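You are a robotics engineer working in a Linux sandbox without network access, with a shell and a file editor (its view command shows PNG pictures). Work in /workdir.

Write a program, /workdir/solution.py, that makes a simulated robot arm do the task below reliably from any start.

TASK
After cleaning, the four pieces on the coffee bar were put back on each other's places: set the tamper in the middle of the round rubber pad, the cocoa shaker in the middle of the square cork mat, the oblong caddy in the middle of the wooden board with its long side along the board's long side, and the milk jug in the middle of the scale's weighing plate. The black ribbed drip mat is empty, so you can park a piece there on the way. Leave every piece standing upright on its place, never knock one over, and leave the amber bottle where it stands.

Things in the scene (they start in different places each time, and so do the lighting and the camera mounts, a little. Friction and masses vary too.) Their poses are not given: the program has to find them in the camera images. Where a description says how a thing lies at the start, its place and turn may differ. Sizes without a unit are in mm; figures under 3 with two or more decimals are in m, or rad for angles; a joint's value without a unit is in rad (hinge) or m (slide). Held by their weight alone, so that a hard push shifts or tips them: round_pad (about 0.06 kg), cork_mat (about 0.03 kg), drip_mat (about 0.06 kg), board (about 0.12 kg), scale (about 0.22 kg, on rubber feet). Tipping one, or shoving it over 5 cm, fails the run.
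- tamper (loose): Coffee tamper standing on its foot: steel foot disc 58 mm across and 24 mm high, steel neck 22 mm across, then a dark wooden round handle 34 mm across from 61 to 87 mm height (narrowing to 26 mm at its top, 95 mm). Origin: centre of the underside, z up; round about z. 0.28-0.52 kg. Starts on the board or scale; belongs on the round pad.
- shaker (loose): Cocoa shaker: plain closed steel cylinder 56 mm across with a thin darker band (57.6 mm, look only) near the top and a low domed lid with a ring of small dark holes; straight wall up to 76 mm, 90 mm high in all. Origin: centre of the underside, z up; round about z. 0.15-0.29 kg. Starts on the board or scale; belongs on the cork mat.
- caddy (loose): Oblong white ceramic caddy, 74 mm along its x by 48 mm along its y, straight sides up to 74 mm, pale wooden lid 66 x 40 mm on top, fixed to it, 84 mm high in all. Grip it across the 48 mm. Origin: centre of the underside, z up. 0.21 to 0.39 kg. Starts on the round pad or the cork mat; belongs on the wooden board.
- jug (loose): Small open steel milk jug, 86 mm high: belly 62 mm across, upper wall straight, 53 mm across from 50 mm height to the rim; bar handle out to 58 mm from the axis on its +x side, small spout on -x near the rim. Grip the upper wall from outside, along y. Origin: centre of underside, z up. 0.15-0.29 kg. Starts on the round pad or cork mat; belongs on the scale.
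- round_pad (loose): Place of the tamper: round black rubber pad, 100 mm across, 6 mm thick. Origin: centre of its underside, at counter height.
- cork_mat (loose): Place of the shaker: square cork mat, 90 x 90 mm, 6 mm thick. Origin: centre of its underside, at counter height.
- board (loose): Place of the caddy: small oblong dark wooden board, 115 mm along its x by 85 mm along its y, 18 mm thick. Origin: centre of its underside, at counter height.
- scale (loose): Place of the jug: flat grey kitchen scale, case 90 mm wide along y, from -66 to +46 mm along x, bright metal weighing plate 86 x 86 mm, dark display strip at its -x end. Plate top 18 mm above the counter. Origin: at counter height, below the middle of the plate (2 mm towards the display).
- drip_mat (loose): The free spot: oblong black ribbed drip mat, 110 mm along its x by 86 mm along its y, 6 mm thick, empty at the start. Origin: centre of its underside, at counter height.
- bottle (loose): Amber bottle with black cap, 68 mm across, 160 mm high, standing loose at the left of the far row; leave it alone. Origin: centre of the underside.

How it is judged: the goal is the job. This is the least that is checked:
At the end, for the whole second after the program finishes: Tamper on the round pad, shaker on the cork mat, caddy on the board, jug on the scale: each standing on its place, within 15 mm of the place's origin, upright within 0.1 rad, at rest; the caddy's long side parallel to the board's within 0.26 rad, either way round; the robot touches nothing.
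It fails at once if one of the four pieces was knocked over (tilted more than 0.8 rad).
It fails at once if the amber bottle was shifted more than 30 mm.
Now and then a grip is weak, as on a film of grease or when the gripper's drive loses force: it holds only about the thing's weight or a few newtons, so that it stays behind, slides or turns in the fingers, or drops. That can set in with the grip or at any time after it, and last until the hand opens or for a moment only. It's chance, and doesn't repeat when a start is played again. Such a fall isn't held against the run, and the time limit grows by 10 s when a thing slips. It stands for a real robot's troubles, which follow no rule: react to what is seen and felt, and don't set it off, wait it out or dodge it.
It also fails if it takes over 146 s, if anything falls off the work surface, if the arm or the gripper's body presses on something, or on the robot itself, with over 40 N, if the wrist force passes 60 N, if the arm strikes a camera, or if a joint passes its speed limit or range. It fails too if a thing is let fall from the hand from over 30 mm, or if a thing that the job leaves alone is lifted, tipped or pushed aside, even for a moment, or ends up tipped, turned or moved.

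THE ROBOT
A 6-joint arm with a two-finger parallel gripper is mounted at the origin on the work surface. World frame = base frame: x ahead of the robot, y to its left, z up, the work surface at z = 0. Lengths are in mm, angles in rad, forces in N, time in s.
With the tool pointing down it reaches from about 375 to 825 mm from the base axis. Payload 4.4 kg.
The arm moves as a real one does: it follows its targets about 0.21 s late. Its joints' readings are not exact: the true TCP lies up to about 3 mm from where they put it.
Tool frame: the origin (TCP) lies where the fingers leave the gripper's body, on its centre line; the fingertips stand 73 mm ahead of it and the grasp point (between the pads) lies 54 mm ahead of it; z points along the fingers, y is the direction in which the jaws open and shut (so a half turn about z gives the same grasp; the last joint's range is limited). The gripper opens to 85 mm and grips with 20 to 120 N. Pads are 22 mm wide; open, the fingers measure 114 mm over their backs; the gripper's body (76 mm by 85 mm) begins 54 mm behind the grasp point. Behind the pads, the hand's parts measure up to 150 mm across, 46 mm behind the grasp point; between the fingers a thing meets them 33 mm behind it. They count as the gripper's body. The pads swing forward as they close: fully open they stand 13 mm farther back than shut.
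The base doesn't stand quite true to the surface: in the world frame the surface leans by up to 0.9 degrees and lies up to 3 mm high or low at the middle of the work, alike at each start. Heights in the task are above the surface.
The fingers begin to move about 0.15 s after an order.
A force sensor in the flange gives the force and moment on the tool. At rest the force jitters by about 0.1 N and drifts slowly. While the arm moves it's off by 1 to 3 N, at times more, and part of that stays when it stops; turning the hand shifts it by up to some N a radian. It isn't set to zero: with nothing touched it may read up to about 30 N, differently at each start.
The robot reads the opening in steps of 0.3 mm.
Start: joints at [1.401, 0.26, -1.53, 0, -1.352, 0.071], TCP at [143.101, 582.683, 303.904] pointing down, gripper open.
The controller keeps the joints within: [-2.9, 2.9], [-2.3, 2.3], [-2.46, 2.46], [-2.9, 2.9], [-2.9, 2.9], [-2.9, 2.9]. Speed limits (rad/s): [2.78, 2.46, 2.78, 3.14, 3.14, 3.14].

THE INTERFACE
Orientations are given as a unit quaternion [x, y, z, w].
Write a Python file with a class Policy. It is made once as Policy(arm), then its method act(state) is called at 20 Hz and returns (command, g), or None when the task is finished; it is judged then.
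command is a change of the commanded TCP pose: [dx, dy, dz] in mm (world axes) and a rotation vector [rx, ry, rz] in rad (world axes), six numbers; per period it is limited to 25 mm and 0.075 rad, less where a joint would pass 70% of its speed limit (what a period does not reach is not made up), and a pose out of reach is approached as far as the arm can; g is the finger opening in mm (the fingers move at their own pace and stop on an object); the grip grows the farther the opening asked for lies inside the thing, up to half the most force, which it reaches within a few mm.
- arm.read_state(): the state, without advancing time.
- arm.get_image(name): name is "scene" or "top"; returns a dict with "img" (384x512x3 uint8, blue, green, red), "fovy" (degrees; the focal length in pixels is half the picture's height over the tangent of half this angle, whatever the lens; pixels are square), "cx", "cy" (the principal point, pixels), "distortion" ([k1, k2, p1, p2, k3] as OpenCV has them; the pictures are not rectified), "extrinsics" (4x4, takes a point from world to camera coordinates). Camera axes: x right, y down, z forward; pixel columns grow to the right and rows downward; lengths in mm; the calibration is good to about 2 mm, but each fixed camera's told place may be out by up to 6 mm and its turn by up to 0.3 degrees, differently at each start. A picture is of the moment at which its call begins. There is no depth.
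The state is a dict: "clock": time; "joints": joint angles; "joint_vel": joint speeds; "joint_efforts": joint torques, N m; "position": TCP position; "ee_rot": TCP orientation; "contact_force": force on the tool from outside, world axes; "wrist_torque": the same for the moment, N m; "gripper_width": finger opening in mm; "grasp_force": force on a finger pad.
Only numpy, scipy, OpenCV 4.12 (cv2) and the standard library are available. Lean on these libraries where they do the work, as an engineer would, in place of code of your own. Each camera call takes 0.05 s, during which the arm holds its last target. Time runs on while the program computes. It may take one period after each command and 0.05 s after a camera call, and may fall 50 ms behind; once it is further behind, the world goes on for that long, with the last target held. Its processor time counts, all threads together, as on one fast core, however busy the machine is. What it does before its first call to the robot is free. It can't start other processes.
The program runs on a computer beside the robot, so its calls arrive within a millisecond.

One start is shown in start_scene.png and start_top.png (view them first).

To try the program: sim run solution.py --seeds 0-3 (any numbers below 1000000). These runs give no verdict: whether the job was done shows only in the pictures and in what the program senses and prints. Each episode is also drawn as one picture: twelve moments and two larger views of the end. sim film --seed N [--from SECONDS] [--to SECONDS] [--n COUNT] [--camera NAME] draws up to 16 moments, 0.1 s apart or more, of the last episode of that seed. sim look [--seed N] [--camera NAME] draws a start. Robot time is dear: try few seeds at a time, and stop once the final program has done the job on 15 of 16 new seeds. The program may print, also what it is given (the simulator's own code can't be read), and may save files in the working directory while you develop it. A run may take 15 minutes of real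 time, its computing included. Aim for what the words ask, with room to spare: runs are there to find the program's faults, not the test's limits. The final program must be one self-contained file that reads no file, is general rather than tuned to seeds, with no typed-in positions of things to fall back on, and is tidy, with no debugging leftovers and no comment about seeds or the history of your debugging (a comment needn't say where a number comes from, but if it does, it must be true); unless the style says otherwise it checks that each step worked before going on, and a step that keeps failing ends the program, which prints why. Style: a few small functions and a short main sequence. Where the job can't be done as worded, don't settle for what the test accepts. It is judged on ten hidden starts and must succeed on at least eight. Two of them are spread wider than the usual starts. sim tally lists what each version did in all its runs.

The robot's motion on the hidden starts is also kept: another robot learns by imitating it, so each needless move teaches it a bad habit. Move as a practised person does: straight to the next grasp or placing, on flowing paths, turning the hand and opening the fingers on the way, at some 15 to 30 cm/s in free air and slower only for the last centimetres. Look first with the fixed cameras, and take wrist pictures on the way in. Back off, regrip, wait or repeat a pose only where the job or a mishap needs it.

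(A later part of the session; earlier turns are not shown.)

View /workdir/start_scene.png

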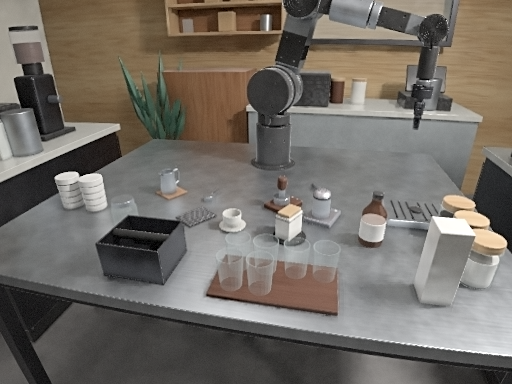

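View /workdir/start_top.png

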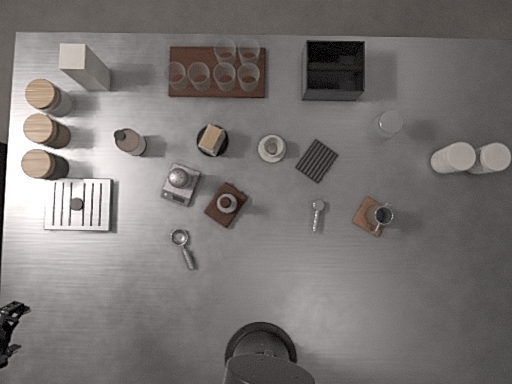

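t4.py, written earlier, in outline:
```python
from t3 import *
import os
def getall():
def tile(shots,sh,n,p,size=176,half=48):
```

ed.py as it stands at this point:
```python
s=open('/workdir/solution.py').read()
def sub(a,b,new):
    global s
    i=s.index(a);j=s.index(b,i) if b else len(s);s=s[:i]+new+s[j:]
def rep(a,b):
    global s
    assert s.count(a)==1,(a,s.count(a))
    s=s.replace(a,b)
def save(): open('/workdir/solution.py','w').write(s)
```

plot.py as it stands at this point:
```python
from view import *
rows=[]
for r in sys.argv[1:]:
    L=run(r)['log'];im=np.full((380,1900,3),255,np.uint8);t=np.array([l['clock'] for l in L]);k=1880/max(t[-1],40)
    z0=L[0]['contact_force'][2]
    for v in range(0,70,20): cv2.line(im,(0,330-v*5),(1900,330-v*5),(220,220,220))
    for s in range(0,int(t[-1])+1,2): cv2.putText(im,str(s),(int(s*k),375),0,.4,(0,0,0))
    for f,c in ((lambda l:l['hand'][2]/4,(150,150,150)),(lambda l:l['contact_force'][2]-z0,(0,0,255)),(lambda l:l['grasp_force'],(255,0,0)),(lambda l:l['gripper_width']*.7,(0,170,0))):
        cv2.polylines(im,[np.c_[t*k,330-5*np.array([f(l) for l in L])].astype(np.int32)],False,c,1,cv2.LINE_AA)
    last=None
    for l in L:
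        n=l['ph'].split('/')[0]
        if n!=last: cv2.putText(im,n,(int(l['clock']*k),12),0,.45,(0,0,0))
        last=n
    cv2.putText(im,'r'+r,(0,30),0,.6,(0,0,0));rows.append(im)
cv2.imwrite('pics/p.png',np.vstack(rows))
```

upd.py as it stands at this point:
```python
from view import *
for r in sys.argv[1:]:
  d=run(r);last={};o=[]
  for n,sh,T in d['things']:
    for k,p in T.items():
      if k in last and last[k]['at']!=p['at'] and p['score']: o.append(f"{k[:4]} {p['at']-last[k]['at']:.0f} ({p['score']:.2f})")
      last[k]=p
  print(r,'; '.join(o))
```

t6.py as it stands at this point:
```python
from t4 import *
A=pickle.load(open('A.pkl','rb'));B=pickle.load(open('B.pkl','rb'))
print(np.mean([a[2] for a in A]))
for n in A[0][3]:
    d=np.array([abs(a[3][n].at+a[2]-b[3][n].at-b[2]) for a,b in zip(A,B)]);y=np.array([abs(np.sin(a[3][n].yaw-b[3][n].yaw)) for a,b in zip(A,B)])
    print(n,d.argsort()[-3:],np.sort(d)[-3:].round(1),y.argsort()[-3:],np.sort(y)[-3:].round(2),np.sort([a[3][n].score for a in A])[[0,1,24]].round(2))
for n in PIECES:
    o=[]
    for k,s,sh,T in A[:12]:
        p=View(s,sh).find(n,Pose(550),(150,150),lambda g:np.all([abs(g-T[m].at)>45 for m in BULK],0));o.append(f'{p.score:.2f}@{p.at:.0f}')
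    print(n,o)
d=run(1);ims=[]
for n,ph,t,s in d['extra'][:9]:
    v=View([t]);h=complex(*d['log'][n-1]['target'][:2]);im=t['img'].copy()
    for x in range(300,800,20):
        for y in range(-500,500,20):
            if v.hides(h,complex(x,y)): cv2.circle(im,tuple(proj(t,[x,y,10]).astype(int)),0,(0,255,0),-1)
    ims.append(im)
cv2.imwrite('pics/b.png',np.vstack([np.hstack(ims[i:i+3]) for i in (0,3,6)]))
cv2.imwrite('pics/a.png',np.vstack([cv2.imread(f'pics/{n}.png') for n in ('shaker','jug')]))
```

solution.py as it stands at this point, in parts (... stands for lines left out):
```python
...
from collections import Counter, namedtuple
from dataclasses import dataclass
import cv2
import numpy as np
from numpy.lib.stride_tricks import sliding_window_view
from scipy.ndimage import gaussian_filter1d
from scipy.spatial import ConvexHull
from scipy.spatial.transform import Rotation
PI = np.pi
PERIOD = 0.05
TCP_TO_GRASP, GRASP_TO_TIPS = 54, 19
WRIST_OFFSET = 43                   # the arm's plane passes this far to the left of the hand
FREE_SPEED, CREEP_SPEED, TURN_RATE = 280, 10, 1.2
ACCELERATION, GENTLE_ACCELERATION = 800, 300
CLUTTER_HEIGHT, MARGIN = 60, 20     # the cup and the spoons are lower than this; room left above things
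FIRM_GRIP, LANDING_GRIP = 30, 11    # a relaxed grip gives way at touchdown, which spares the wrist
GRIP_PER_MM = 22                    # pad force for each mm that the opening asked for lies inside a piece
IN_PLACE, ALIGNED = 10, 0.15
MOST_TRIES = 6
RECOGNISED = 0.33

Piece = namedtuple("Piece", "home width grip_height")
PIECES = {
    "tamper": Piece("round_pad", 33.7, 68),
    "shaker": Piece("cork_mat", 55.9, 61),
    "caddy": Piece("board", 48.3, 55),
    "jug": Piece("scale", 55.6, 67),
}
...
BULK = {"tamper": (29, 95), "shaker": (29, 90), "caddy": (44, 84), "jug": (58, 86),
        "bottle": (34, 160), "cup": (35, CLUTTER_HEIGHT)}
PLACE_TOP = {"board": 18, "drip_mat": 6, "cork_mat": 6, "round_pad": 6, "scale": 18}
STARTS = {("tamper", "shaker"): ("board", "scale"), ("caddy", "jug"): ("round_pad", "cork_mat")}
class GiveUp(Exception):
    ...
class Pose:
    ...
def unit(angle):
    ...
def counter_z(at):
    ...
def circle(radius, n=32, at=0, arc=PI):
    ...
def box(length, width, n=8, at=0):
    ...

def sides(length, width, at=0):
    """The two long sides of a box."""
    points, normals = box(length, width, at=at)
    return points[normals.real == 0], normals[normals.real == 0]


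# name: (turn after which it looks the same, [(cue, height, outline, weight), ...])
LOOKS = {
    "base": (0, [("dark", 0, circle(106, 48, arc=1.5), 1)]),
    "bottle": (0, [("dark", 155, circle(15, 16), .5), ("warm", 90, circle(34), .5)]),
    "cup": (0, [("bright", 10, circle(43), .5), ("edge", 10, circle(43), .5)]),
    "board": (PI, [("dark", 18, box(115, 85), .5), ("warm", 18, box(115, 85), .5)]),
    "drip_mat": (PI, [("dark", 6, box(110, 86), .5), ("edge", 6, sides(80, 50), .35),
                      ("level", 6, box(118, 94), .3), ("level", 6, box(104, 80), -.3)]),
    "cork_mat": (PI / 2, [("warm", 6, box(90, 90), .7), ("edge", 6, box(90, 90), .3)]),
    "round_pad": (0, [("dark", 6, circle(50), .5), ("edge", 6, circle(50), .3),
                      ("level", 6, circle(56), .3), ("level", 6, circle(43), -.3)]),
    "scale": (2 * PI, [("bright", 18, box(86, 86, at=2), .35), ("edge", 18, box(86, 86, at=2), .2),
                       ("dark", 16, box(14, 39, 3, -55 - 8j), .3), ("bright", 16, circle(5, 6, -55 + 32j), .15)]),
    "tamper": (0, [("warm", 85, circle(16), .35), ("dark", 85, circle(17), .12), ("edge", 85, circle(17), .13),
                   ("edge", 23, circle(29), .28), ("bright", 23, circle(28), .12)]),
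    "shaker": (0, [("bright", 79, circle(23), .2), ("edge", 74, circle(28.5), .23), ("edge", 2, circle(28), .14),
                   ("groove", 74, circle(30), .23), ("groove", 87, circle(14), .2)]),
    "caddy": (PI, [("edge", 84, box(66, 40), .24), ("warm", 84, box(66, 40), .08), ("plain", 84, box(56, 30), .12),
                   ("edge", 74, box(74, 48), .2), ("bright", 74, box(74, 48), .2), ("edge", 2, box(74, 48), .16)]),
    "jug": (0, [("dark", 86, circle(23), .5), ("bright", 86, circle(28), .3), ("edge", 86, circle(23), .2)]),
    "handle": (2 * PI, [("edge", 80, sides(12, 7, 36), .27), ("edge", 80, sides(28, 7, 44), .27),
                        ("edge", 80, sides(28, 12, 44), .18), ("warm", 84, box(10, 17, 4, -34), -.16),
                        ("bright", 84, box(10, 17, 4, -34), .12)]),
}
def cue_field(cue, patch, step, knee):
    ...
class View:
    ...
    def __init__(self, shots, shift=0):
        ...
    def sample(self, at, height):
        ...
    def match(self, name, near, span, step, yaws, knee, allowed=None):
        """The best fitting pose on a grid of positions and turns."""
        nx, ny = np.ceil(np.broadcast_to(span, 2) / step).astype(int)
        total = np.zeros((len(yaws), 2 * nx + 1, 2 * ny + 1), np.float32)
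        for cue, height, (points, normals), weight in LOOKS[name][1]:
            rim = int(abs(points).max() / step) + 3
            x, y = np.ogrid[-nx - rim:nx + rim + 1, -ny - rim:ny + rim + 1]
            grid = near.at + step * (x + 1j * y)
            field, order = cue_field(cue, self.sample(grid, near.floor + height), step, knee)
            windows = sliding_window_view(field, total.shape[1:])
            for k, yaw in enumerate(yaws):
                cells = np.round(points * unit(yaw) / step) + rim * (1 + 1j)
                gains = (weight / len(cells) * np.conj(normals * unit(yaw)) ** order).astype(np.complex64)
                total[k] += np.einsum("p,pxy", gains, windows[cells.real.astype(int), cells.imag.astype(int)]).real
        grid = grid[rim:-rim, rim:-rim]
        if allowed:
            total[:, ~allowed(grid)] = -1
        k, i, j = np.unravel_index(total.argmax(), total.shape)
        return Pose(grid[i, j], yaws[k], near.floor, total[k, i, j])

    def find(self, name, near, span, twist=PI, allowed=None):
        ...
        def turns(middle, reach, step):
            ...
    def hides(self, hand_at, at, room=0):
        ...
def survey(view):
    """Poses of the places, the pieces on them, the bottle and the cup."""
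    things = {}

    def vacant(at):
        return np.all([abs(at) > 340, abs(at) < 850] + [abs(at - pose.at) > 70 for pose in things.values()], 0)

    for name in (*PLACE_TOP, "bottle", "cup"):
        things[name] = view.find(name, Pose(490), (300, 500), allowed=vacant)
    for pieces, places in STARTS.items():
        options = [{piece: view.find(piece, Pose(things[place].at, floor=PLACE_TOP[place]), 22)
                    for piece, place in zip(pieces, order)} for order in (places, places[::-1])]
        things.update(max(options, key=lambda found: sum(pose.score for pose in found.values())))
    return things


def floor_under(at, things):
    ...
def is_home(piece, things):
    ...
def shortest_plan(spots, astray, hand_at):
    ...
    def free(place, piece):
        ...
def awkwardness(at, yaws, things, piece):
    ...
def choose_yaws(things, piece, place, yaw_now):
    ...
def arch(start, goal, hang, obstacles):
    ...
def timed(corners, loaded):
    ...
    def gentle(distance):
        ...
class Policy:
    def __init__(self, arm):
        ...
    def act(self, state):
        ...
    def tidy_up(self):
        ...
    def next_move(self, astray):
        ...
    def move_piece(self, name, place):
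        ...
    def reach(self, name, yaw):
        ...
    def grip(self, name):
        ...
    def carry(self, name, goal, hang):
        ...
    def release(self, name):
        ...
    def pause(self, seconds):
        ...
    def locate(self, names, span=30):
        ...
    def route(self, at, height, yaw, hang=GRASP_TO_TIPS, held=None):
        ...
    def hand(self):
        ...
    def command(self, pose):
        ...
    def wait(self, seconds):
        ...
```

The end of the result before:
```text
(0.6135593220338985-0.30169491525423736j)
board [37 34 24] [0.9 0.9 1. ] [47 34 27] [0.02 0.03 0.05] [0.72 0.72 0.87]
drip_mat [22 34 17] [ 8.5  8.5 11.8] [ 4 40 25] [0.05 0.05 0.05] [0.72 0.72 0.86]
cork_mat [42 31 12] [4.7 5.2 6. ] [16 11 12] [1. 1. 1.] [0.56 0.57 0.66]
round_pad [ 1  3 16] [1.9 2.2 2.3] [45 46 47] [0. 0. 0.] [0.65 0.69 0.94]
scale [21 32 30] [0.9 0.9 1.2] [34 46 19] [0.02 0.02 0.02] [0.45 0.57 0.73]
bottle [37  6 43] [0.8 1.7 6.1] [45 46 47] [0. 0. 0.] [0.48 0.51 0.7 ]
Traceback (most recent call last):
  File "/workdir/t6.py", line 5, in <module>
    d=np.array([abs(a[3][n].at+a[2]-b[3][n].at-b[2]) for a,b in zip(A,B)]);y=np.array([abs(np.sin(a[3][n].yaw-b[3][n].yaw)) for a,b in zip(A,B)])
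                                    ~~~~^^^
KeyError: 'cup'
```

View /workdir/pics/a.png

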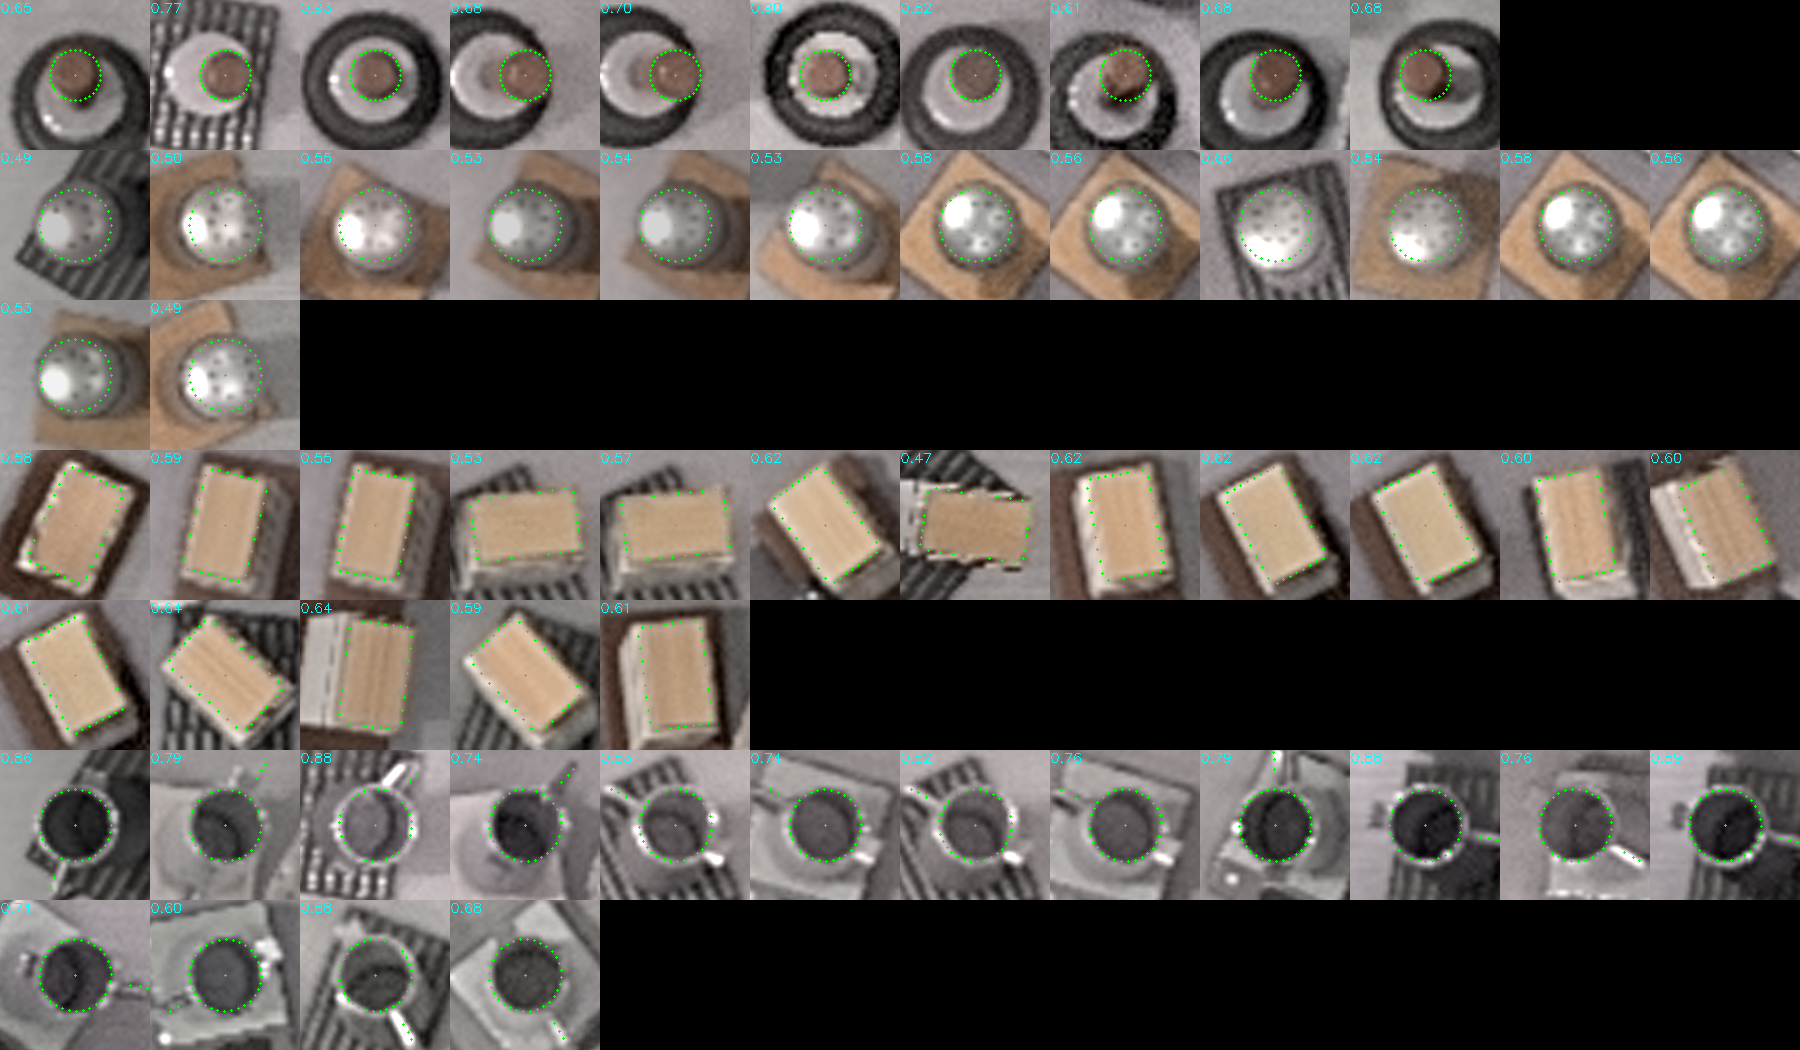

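```bash
cd /workdir; export OMP_NUM_THREADS=1; sed -i 's/for n in A\[0\]\[3\]:/for n in B[0][3]:/' t6.py; python3 t6.py | sed -n 8,15p; cat > learn2.py <<'E'
from t4 import *
import solution,inspect,textwrap
src=textwrap.dedent(inspect.getsource(View.match)).replace("    if allowed:","    self.total,self.grid=total,grid\n    if allowed:");exec(src,solution.__dict__);View.match=solution.match
from scipy.optimize import minimize
from scipy.special import logsumexp
A=pickle.load(open('A.pkl','rb'))[:48]
C=['("bright", 18, box(86, 86, at=2))','("edge", 18, box(86, 86, at=2))','("dark", 16, box(14, 39, 3, -55 - 8j))','("bright", 16, circle(5, 6, -55 + 32j))','("edge", 12, box(112, 90, at=-10))','("dark", 8, box(112, 90, at=-10))','("groove", 12, box(114, 92, at=-10))','("plain", 18, box(70, 70, at=2))','("edge", 16, box(14, 39, 3, -55 - 8j))','("warm", 18, box(86, 86, at=2))','("plain", 0, box(135, 112, at=-10))','("dark", 16, box(24, 88, 4, -54))','("edge", 20, circle(28))']
X=[];D=[]
for k,s,sh,T in A:
    v=View(s,sh);p=T['scale'];F=[];yaws=np.arange(36)*PI/18
    for c in C:
        LOOKS['x']=(0,[eval(c)+(1,)]);v.match('x',Pose(490),(300,500),3.5,yaws,.013);F.append(v.total)
    F=np.array(F);g=v.grid;ok=np.all([abs(g)>340,abs(g)<850]+[abs(g-T[n].at)>70 for n in list(PLACE_TOP)[:4]],0)
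    d=(abs(g-p.at)[None]+40*abs(unit(yaws)-unit(p.yaw))[:,None,None])[:,ok].ravel();F=F[:,:,ok].reshape(len(C),-1).T
    s0=F[:,:6].mean(1);keep=(d<7)|((d>20)&((s0>np.quantile(s0,.99))|(np.random.rand(len(d))<.005)))
    X.append(F[keep]);D.append(d[keep])
def fit(cols,idx):
    def f(w):
        L=.002*(w@w)*len(idx);g=.004*w*len(idx)
        for i in idx:
            x=X[i][:,cols];s=x@w;pos=D[i]<7;a=s+4*~pos
            la,lp=logsumexp(a),logsumexp(s[pos]);L+=la-lp;g=g+np.exp(a-la)@x-np.exp(s[pos]-lp)@x[pos]
        return L,g
    r=minimize(f,np.ones(len(cols)),jac=True,method='L-BFGS-B',options=dict(maxiter=25));return r.fun,r.x
def ev(cols,w,idx): return [(lambda s:s[D[i]<7].max()-s[D[i]>20].max())(X[i][:,cols]@w/abs(w).sum()) for i in idx]
cols=[];I=range(48);print('now',np.sort(ev([0,1,2,3],np.array([.35,.2,.3,.15]),I))[[0,1,2,24]].round(2))
for it in range(7):
    b=min((fit(cols+[c],I)[0],c) for c in range(len(C)) if c not in cols);cols.append(b[1]);w=fit(cols,I)[1]
    o=sum([ev(cols,fit(cols,[i for i in I if i%4!=k])[1],[i for i in I if i%4==k]) for k in range(4)],[])
    print(C[b[1]],round(b[0],1),(w/abs(w).sum()).round(2),np.sort(o)[[0,1,2,24]].round(2),flush=True)
sheet(A,'drip_mat','pics/a.png',half=80);sheet(A,'cork_mat','pics/b.png',half=70)
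cv2.imwrite('pics/a.png',np.vstack([cv2.imread('pics/a.png'),cv2.imread('pics/b.png')]))
E
python3 learn2.py
```

View /workdir/pics/a.png

```text
tamper [19  9 24] [3.5 4.1 4.8] [45 46 47] [0. 0. 0.] [0.6  0.6  0.68]
shaker [19 15 34] [3.5 4.5 5.1] [45 46 47] [0. 0. 0.] [0.43 0.45 0.52]
caddy [ 4 31 44] [2.9 3.8 4.2] [ 3 11 13] [0.03 0.05 0.05] [0.34 0.37 0.56]
jug [35 34 22] [0.6 0.7 0.9] [44 41 33] [0.14 0.14 0.16] [0.62 0.67 0.84]
now [-0.01  0.08  0.08  0.22]
("bright", 18, box(86, 86, at=2)) 300.2 [1.] [-0.25 -0.14 -0.12 -0.02]
("dark", 16, box(14, 39, 3, -55 - 8j)) 117.0 [0.52 0.48] [-0.06 -0.02 -0.01  0.18]
("bright", 16, circle(5, 6, -55 + 32j)) 68.6 [0.44 0.31 0.25] [-0.05  0.01  0.09  0.23]
("edge", 18, box(86, 86, at=2)) 45.1 [0.22 0.24 0.24 0.3 ] [0.01 0.1  0.12 0.25]
("groove", 12, box(114, 92, at=-10)) 36.9 [0.19 0.2  0.19 0.22 0.2 ] [0.08 0.15 0.15 0.23]
("edge", 12, box(112, 90, at=-10)) 33.2 [0.16 0.18 0.18 0.17 0.17 0.13] [0.1  0.12 0.15 0.22]
("edge", 16, box(14, 39, 3, -55 - 8j)) 30.1 [0.15 0.14 0.15 0.16 0.16 0.12 0.12] [0.09 0.12 0.16 0.21]
Traceback (most recent call last):
  File "/workdir/t6.py", line 10, in <module>
    p=View(s,sh).find(n,Pose(550),(150,150),lambda g:np.all([abs(g-T[m].at)>45 for m in BULK],0));o.append(f'{p.score:.2f}@{p.at:.0f}')
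  File "/workdir/solution.py", line 175, in find
    pose, reach = near, min(twist, LOOKS[name][0] / 2)
                        ~~~^^^^^^^^^^^^^^^^^^^^^^^^^^^
TypeError: '<' not supported between instances of 'float' and 'function'
```

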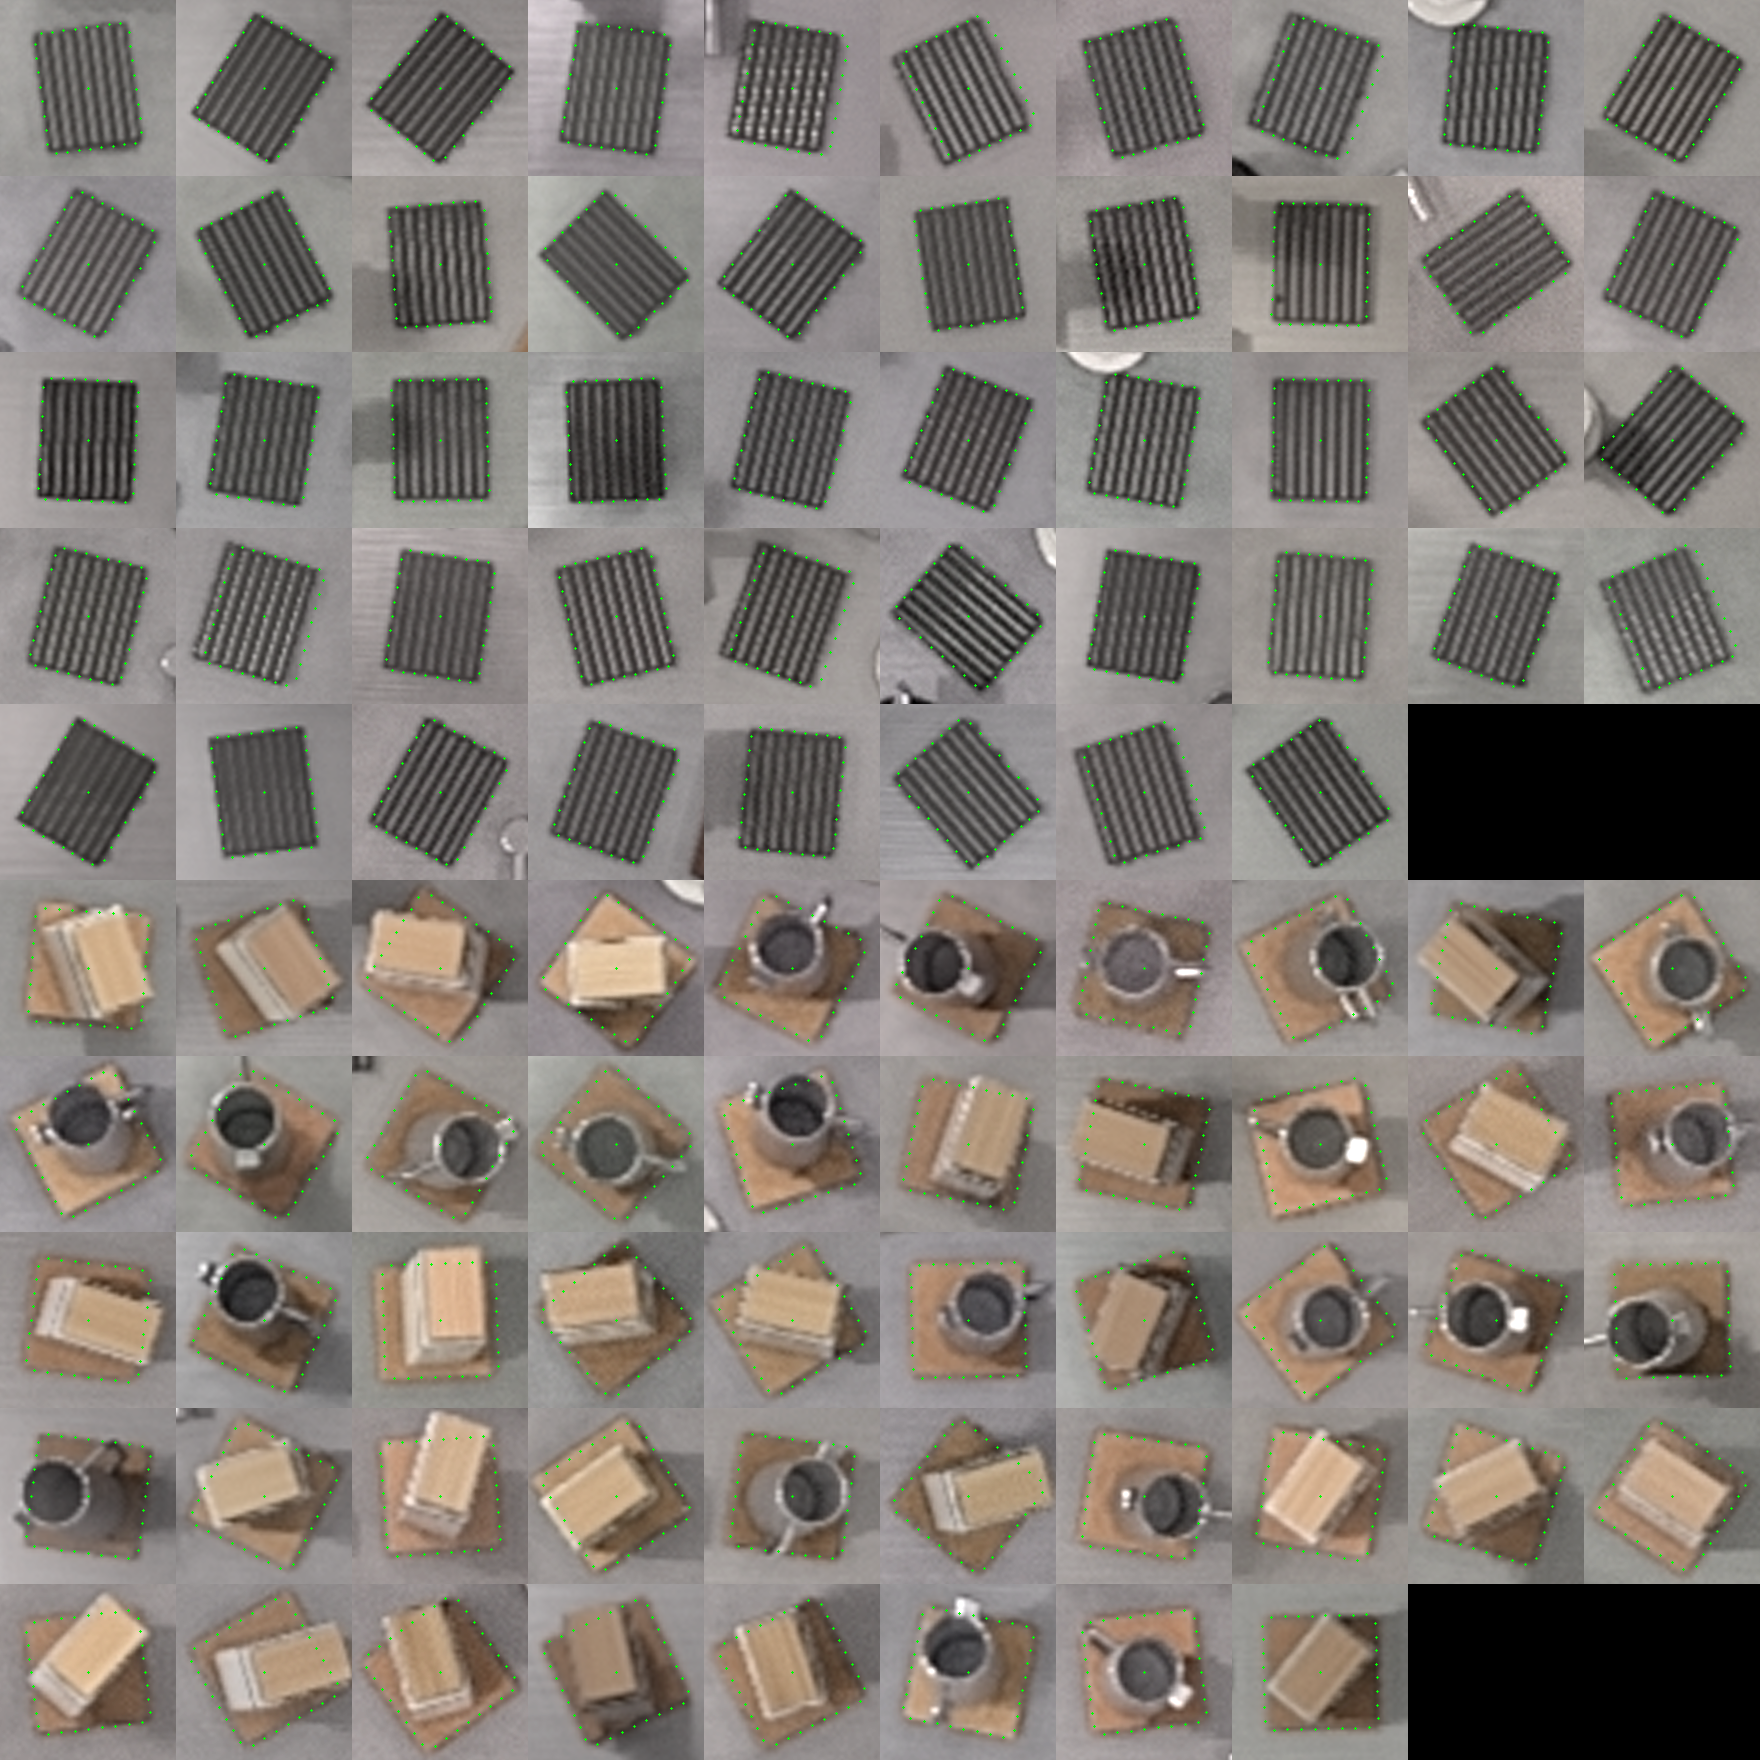

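```bash
cd /workdir; python3 - <<'E'
from ed import *
rep('("edge", 6, sides(80, 50), .35)','("edge", 6, ribs(80, 64), .35)')
rep('''# name: (turn''','''def ribs(length, width, n=32):
    """Points all across a box, on edges that run along its length."""
    return np.linspace(-0.5, 0.5, n) * complex(length, width), np.full(n, 1j)


# name: (turn''')
rep('box(90, 90), .7), ("edge", 6, box(90, 90), .3)','box(90, 90), .55), ("edge", 6, box(90, 90), .45)')
sub('    "scale": (2','    "tamper": (0','''    "scale": (2 * PI, [("bright", 18, box(86, 86, at=2), .17), ("edge", 18, box(86, 86, at=2), .18),
                       ("dark", 16, box(14, 39, 3, -55 - 8j), .18), ("bright", 16, circle(5, 6, -55 + 32j), .18),
                       ("groove", 12, box(114, 92, at=-10), .17), ("edge", 12, box(112, 90, at=-10), .12)]),
''')
rep('''    for name in (*PLACE_TOP, "bottle", "cup"):
        things[name] = view.find(name, Pose(490), (300, 500), allowed=vacant)
''','''    for name in (*PLACE_TOP, "cup"):
        things[name] = view.find(name, Pose(490), (300, 500), allowed=vacant)
    things["bottle"] = view.find("bottle", Pose(490), (300, 500), allowed=lambda at: vacant(at) & (at.imag > 0))
''')
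rep('''found.values())))
''','''found.values())))
    for name in (*PLACE_TOP, *PIECES):
        if things[name].score < RECOGNISED:
            raise GiveUp(f"the {name} cannot be found")
''')
rep("RECOGNISED = 0.33","RECOGNISED = 0.28")
save()
E
export OMP_NUM_THREADS=1; cp A.pkl B.pkl; python3 t4.py >/dev/null; python3 t6.py 2>/dev/null| head -12;(cat solution.py; echo EXTRA=0; cat tail.py) > dev.py; sim run dev.py --seeds 9-12 | grep -v drawn; python3 plot.py 13 14 15 16;python3 upd.py 13 14 15 16
```

View /workdir/pics/p.png

```text
(0.6135593220338985-0.30169491525423736j)
board [34  5 35] [0. 0. 0.] [56 57 58] [0. 0. 0.] [0.72 0.72 0.87]
drip_mat [34  7 58] [8.2 8.7 8.7] [21 43 37] [0.05 0.05 0.05] [0.71 0.71 0.85]
cork_mat [42 14 22] [5.7 6.4 7.7] [54 42 22] [0.05 0.17 0.19] [0.53 0.53 0.62]
round_pad [55 20 41] [0. 0. 0.] [56 57 58] [0. 0. 0.] [0.65 0.69 0.94]
scale [52  5  1] [1.7 1.7 1.9] [ 5 50 52] [0.05 0.05 0.05] [0.53 0.56 0.7 ]
bottle [22 40 43] [  0.    0.  383.3] [56 57 58] [0. 0. 0.] [0.47 0.51 0.7 ]
cup [40 37 43] [ 0.   0.  62.7] [56 57 58] [0. 0. 0.] [0.36 0.74 0.95]
tamper [28 15  8] [0.6 0.6 0.8] [56 57 58] [0. 0. 0.] [0.6  0.6  0.68]
shaker [53 51 34] [4.  4.  4.4] [56 57 58] [0. 0. 0.] [0.43 0.45 0.52]
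caddy [23 39 38] [0.6 0.6 0.6] [42 51 53] [0.02 0.02 0.02] [0.34 0.37 0.55]
jug [17  9 25] [0.6 0.6 0.7] [25 28 17] [0.07 0.07 0.14] [0.62 0.67 0.84]
seed 9: ran (36.68 s, 1.68 s of it while the program computed)
  peaks (forces smoothed over 0.04 s; joint_speed as a share of its limit): {'wrist_N': 16.69, 'joint_speed': 0.39}
  printed:
    log 13
seed 10: ran (40.58 s, 1.82 s of it while the program computed)
  peaks (forces smoothed over 0.04 s; joint_speed as a share of its limit): {'wrist_N': 23.77, 'joint_speed': 0.32}
  printed:
    log 15
seed 11: ran (42.29 s, 1.39 s of it while the program computed)
  peaks (forces smoothed over 0.04 s; joint_speed as a share of its limit): {'wrist_N': 22.61, 'joint_speed': 0.42}
  printed:
    log 14
seed 12: ran (39.61 s, 1.21 s of it while the program computed)
  peaks (forces smoothed over 0.04 s; joint_speed as a share of its limit): {'wrist_N': 35.5, 'joint_speed': 0.41}
  printed:
    log 16
4 run
13 boar -2-0j (0.91); roun -1+0j (1.05); scal 0+1j (0.68); shak 0-2j (0.54)
14 scal 1-2j (0.71); cork -4-4j (0.66); shak 4-5j (0.47); roun 0+1j (1.06); boar 0-1j (0.89); cadd -1+4j (0.46)
15 cork 1+0j (0.70); scal -2+0j (0.85); boar -1+0j (0.87); drip 0+0j (0.67); roun 0-2j (1.06); tamp -1-1j (0.77)
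16 roun 2+1j (1.07); drip 1+2j (0.92); boar 1+1j (0.91); cork 4-3j (0.68); jug -1-3j (0.76)
```

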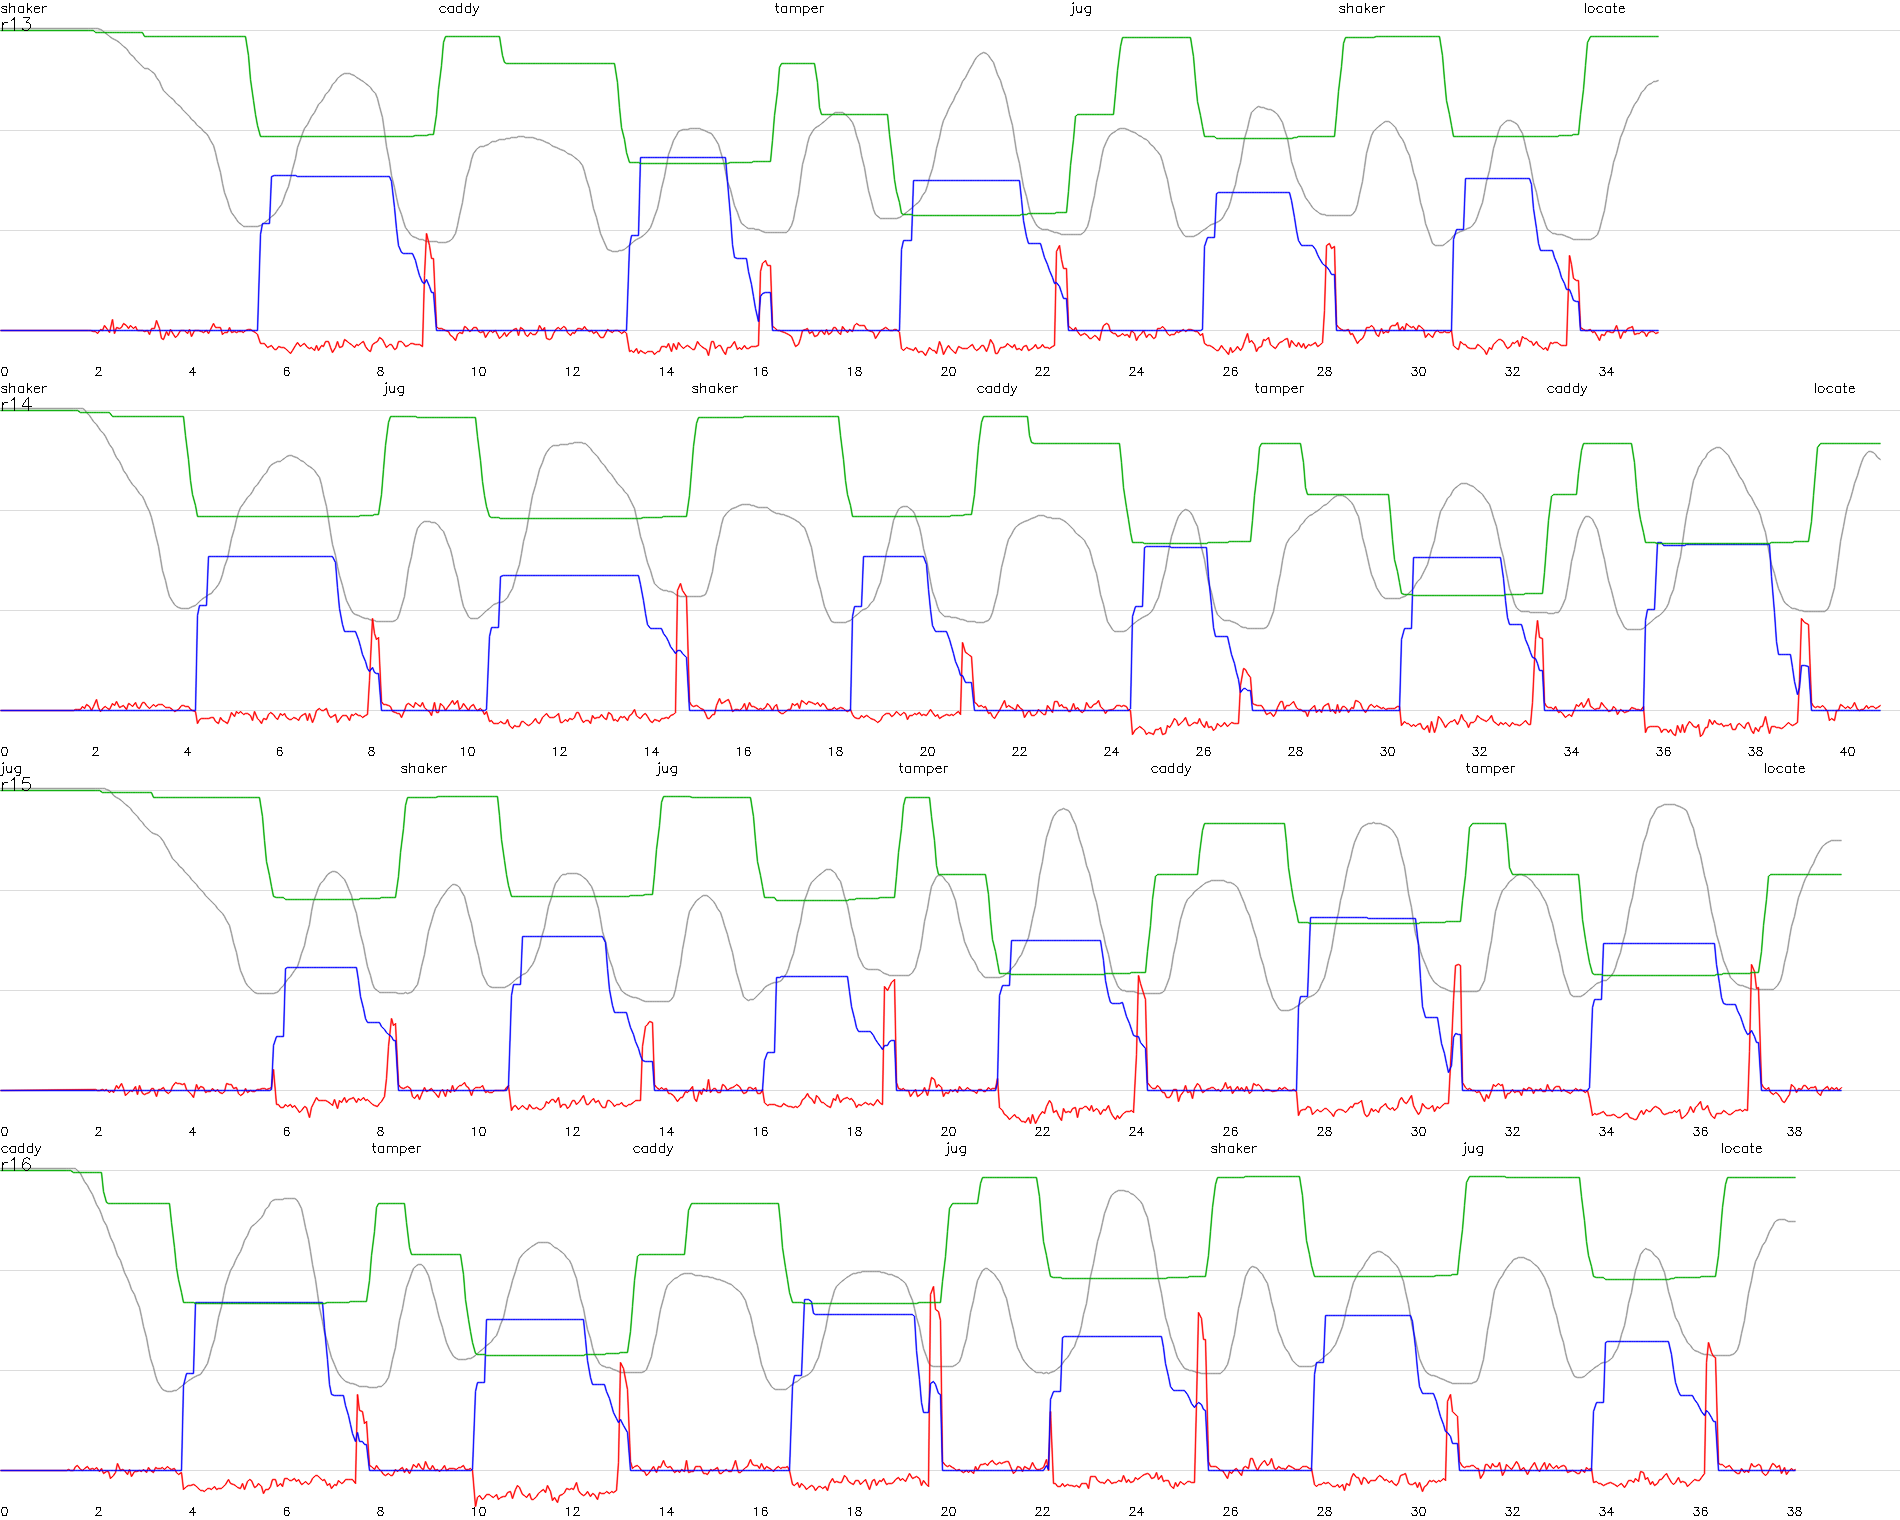

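```bash
cd /workdir; export OMP_NUM_THREADS=1; cat > t8.py <<'E'
from t4 import *
import glob
A=pickle.load(open('A.pkl','rb'));B=pickle.load(open('B.pkl','rb'))
print(A[43][3]['bottle'],B[43][3]['bottle'],A[43][3]['cup'],B[43][3]['cup'])
cv2.imwrite('pics/a.png',np.hstack([rect(A[43][1][0],x=(850,300),y=(550,-450))]+[np.vstack([tile(X[i][1],X[i][2],'cork_mat',X[i][3]['cork_mat'],275,70) for X in (A,B)]) for i in (22,42,14)]))
P=[]
for r in range(2,len(glob.glob('data/r*.pkl'))):
    d=run(r);T0=d['things'][0][2];sh=d['things'][0][1];v0=View([c for n,k,c in d['shots'][:3]],sh);c0=Pose(**T0['cork_mat'])
    for n,k,c in d['shots'][3:]:
        T=[t for t in d['things'] if t[0]<=n+1][-1][2];v=View([c],sh);h=complex(*d['log'][n-1]['target'][:2])
        if not v.hides(h,c0.at) and all(abs(T[p]['at']-c0.at)>80 for p in PIECES): P.append((v0,v,c0));break
for cues in ([("warm", 6, box(90, 90), .7), ("edge", 6, box(90, 90), .3)],[("warm", 6, box(90, 90), .55), ("edge", 6, box(90, 90), .45)],[("warm", 6, box(90, 90), 1)],
  [("warm", 6, box(90, 90), .6), ("edge", 5, box(88, 88), .4)],[("warm", 6, box(90, 90), .6), ("edge", 3, box(91, 91), .2),("groove", 3, box(91, 91), .2)],[("warm", 4, box(90, 90,16), .7), ("edge", 4, box(90, 90,16), .3)]):
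    LOOKS['cork_mat']=(PI/2,cues);e=np.array([abs(a.find('cork_mat',c,12).at-b.find('cork_mat',c,12).at) for a,b,c in P]);print(e.round(1),e.mean().round(2))
E
python3 t8.py
```

View /workdir/pics/a.png

```text
Pose(at=np.complex128(695.3+415.2j), yaw=np.float64(0.0), floor=0.0, score=np.float32(0.47233474)) Pose(at=np.complex128(704.2+32j), yaw=np.float64(0.0), floor=0.0, score=np.float32(0.48417926)) Pose(at=np.complex128(743.5+41.8j), yaw=np.float64(0.0), floor=0.0, score=np.float32(0.36083752)) Pose(at=np.complex128(749+104.3j), yaw=np.float64(0.0), floor=0.0, score=np.float32(0.33578536))
[2.9 1.7 1.5 3.  3.1 3.2 1.  1.2] 2.2
[4.8 3.5 2.9 2.9 3.2 3.4 4.7 0.5] 3.23
[0.7 1.1 1.5 1.4 2.7 3.6 2.2 2.3] 1.94
[3.9 0.9 1.4 3.8 0.7 1.6 1.1 2.4] 1.98
[0.8 2.3 0.7 0.7 0.7 2.4 3.3 0.6] 1.45
[0.  1.7 1.8 0.9 3.  1.2 2.3 1.5] 1.56
```

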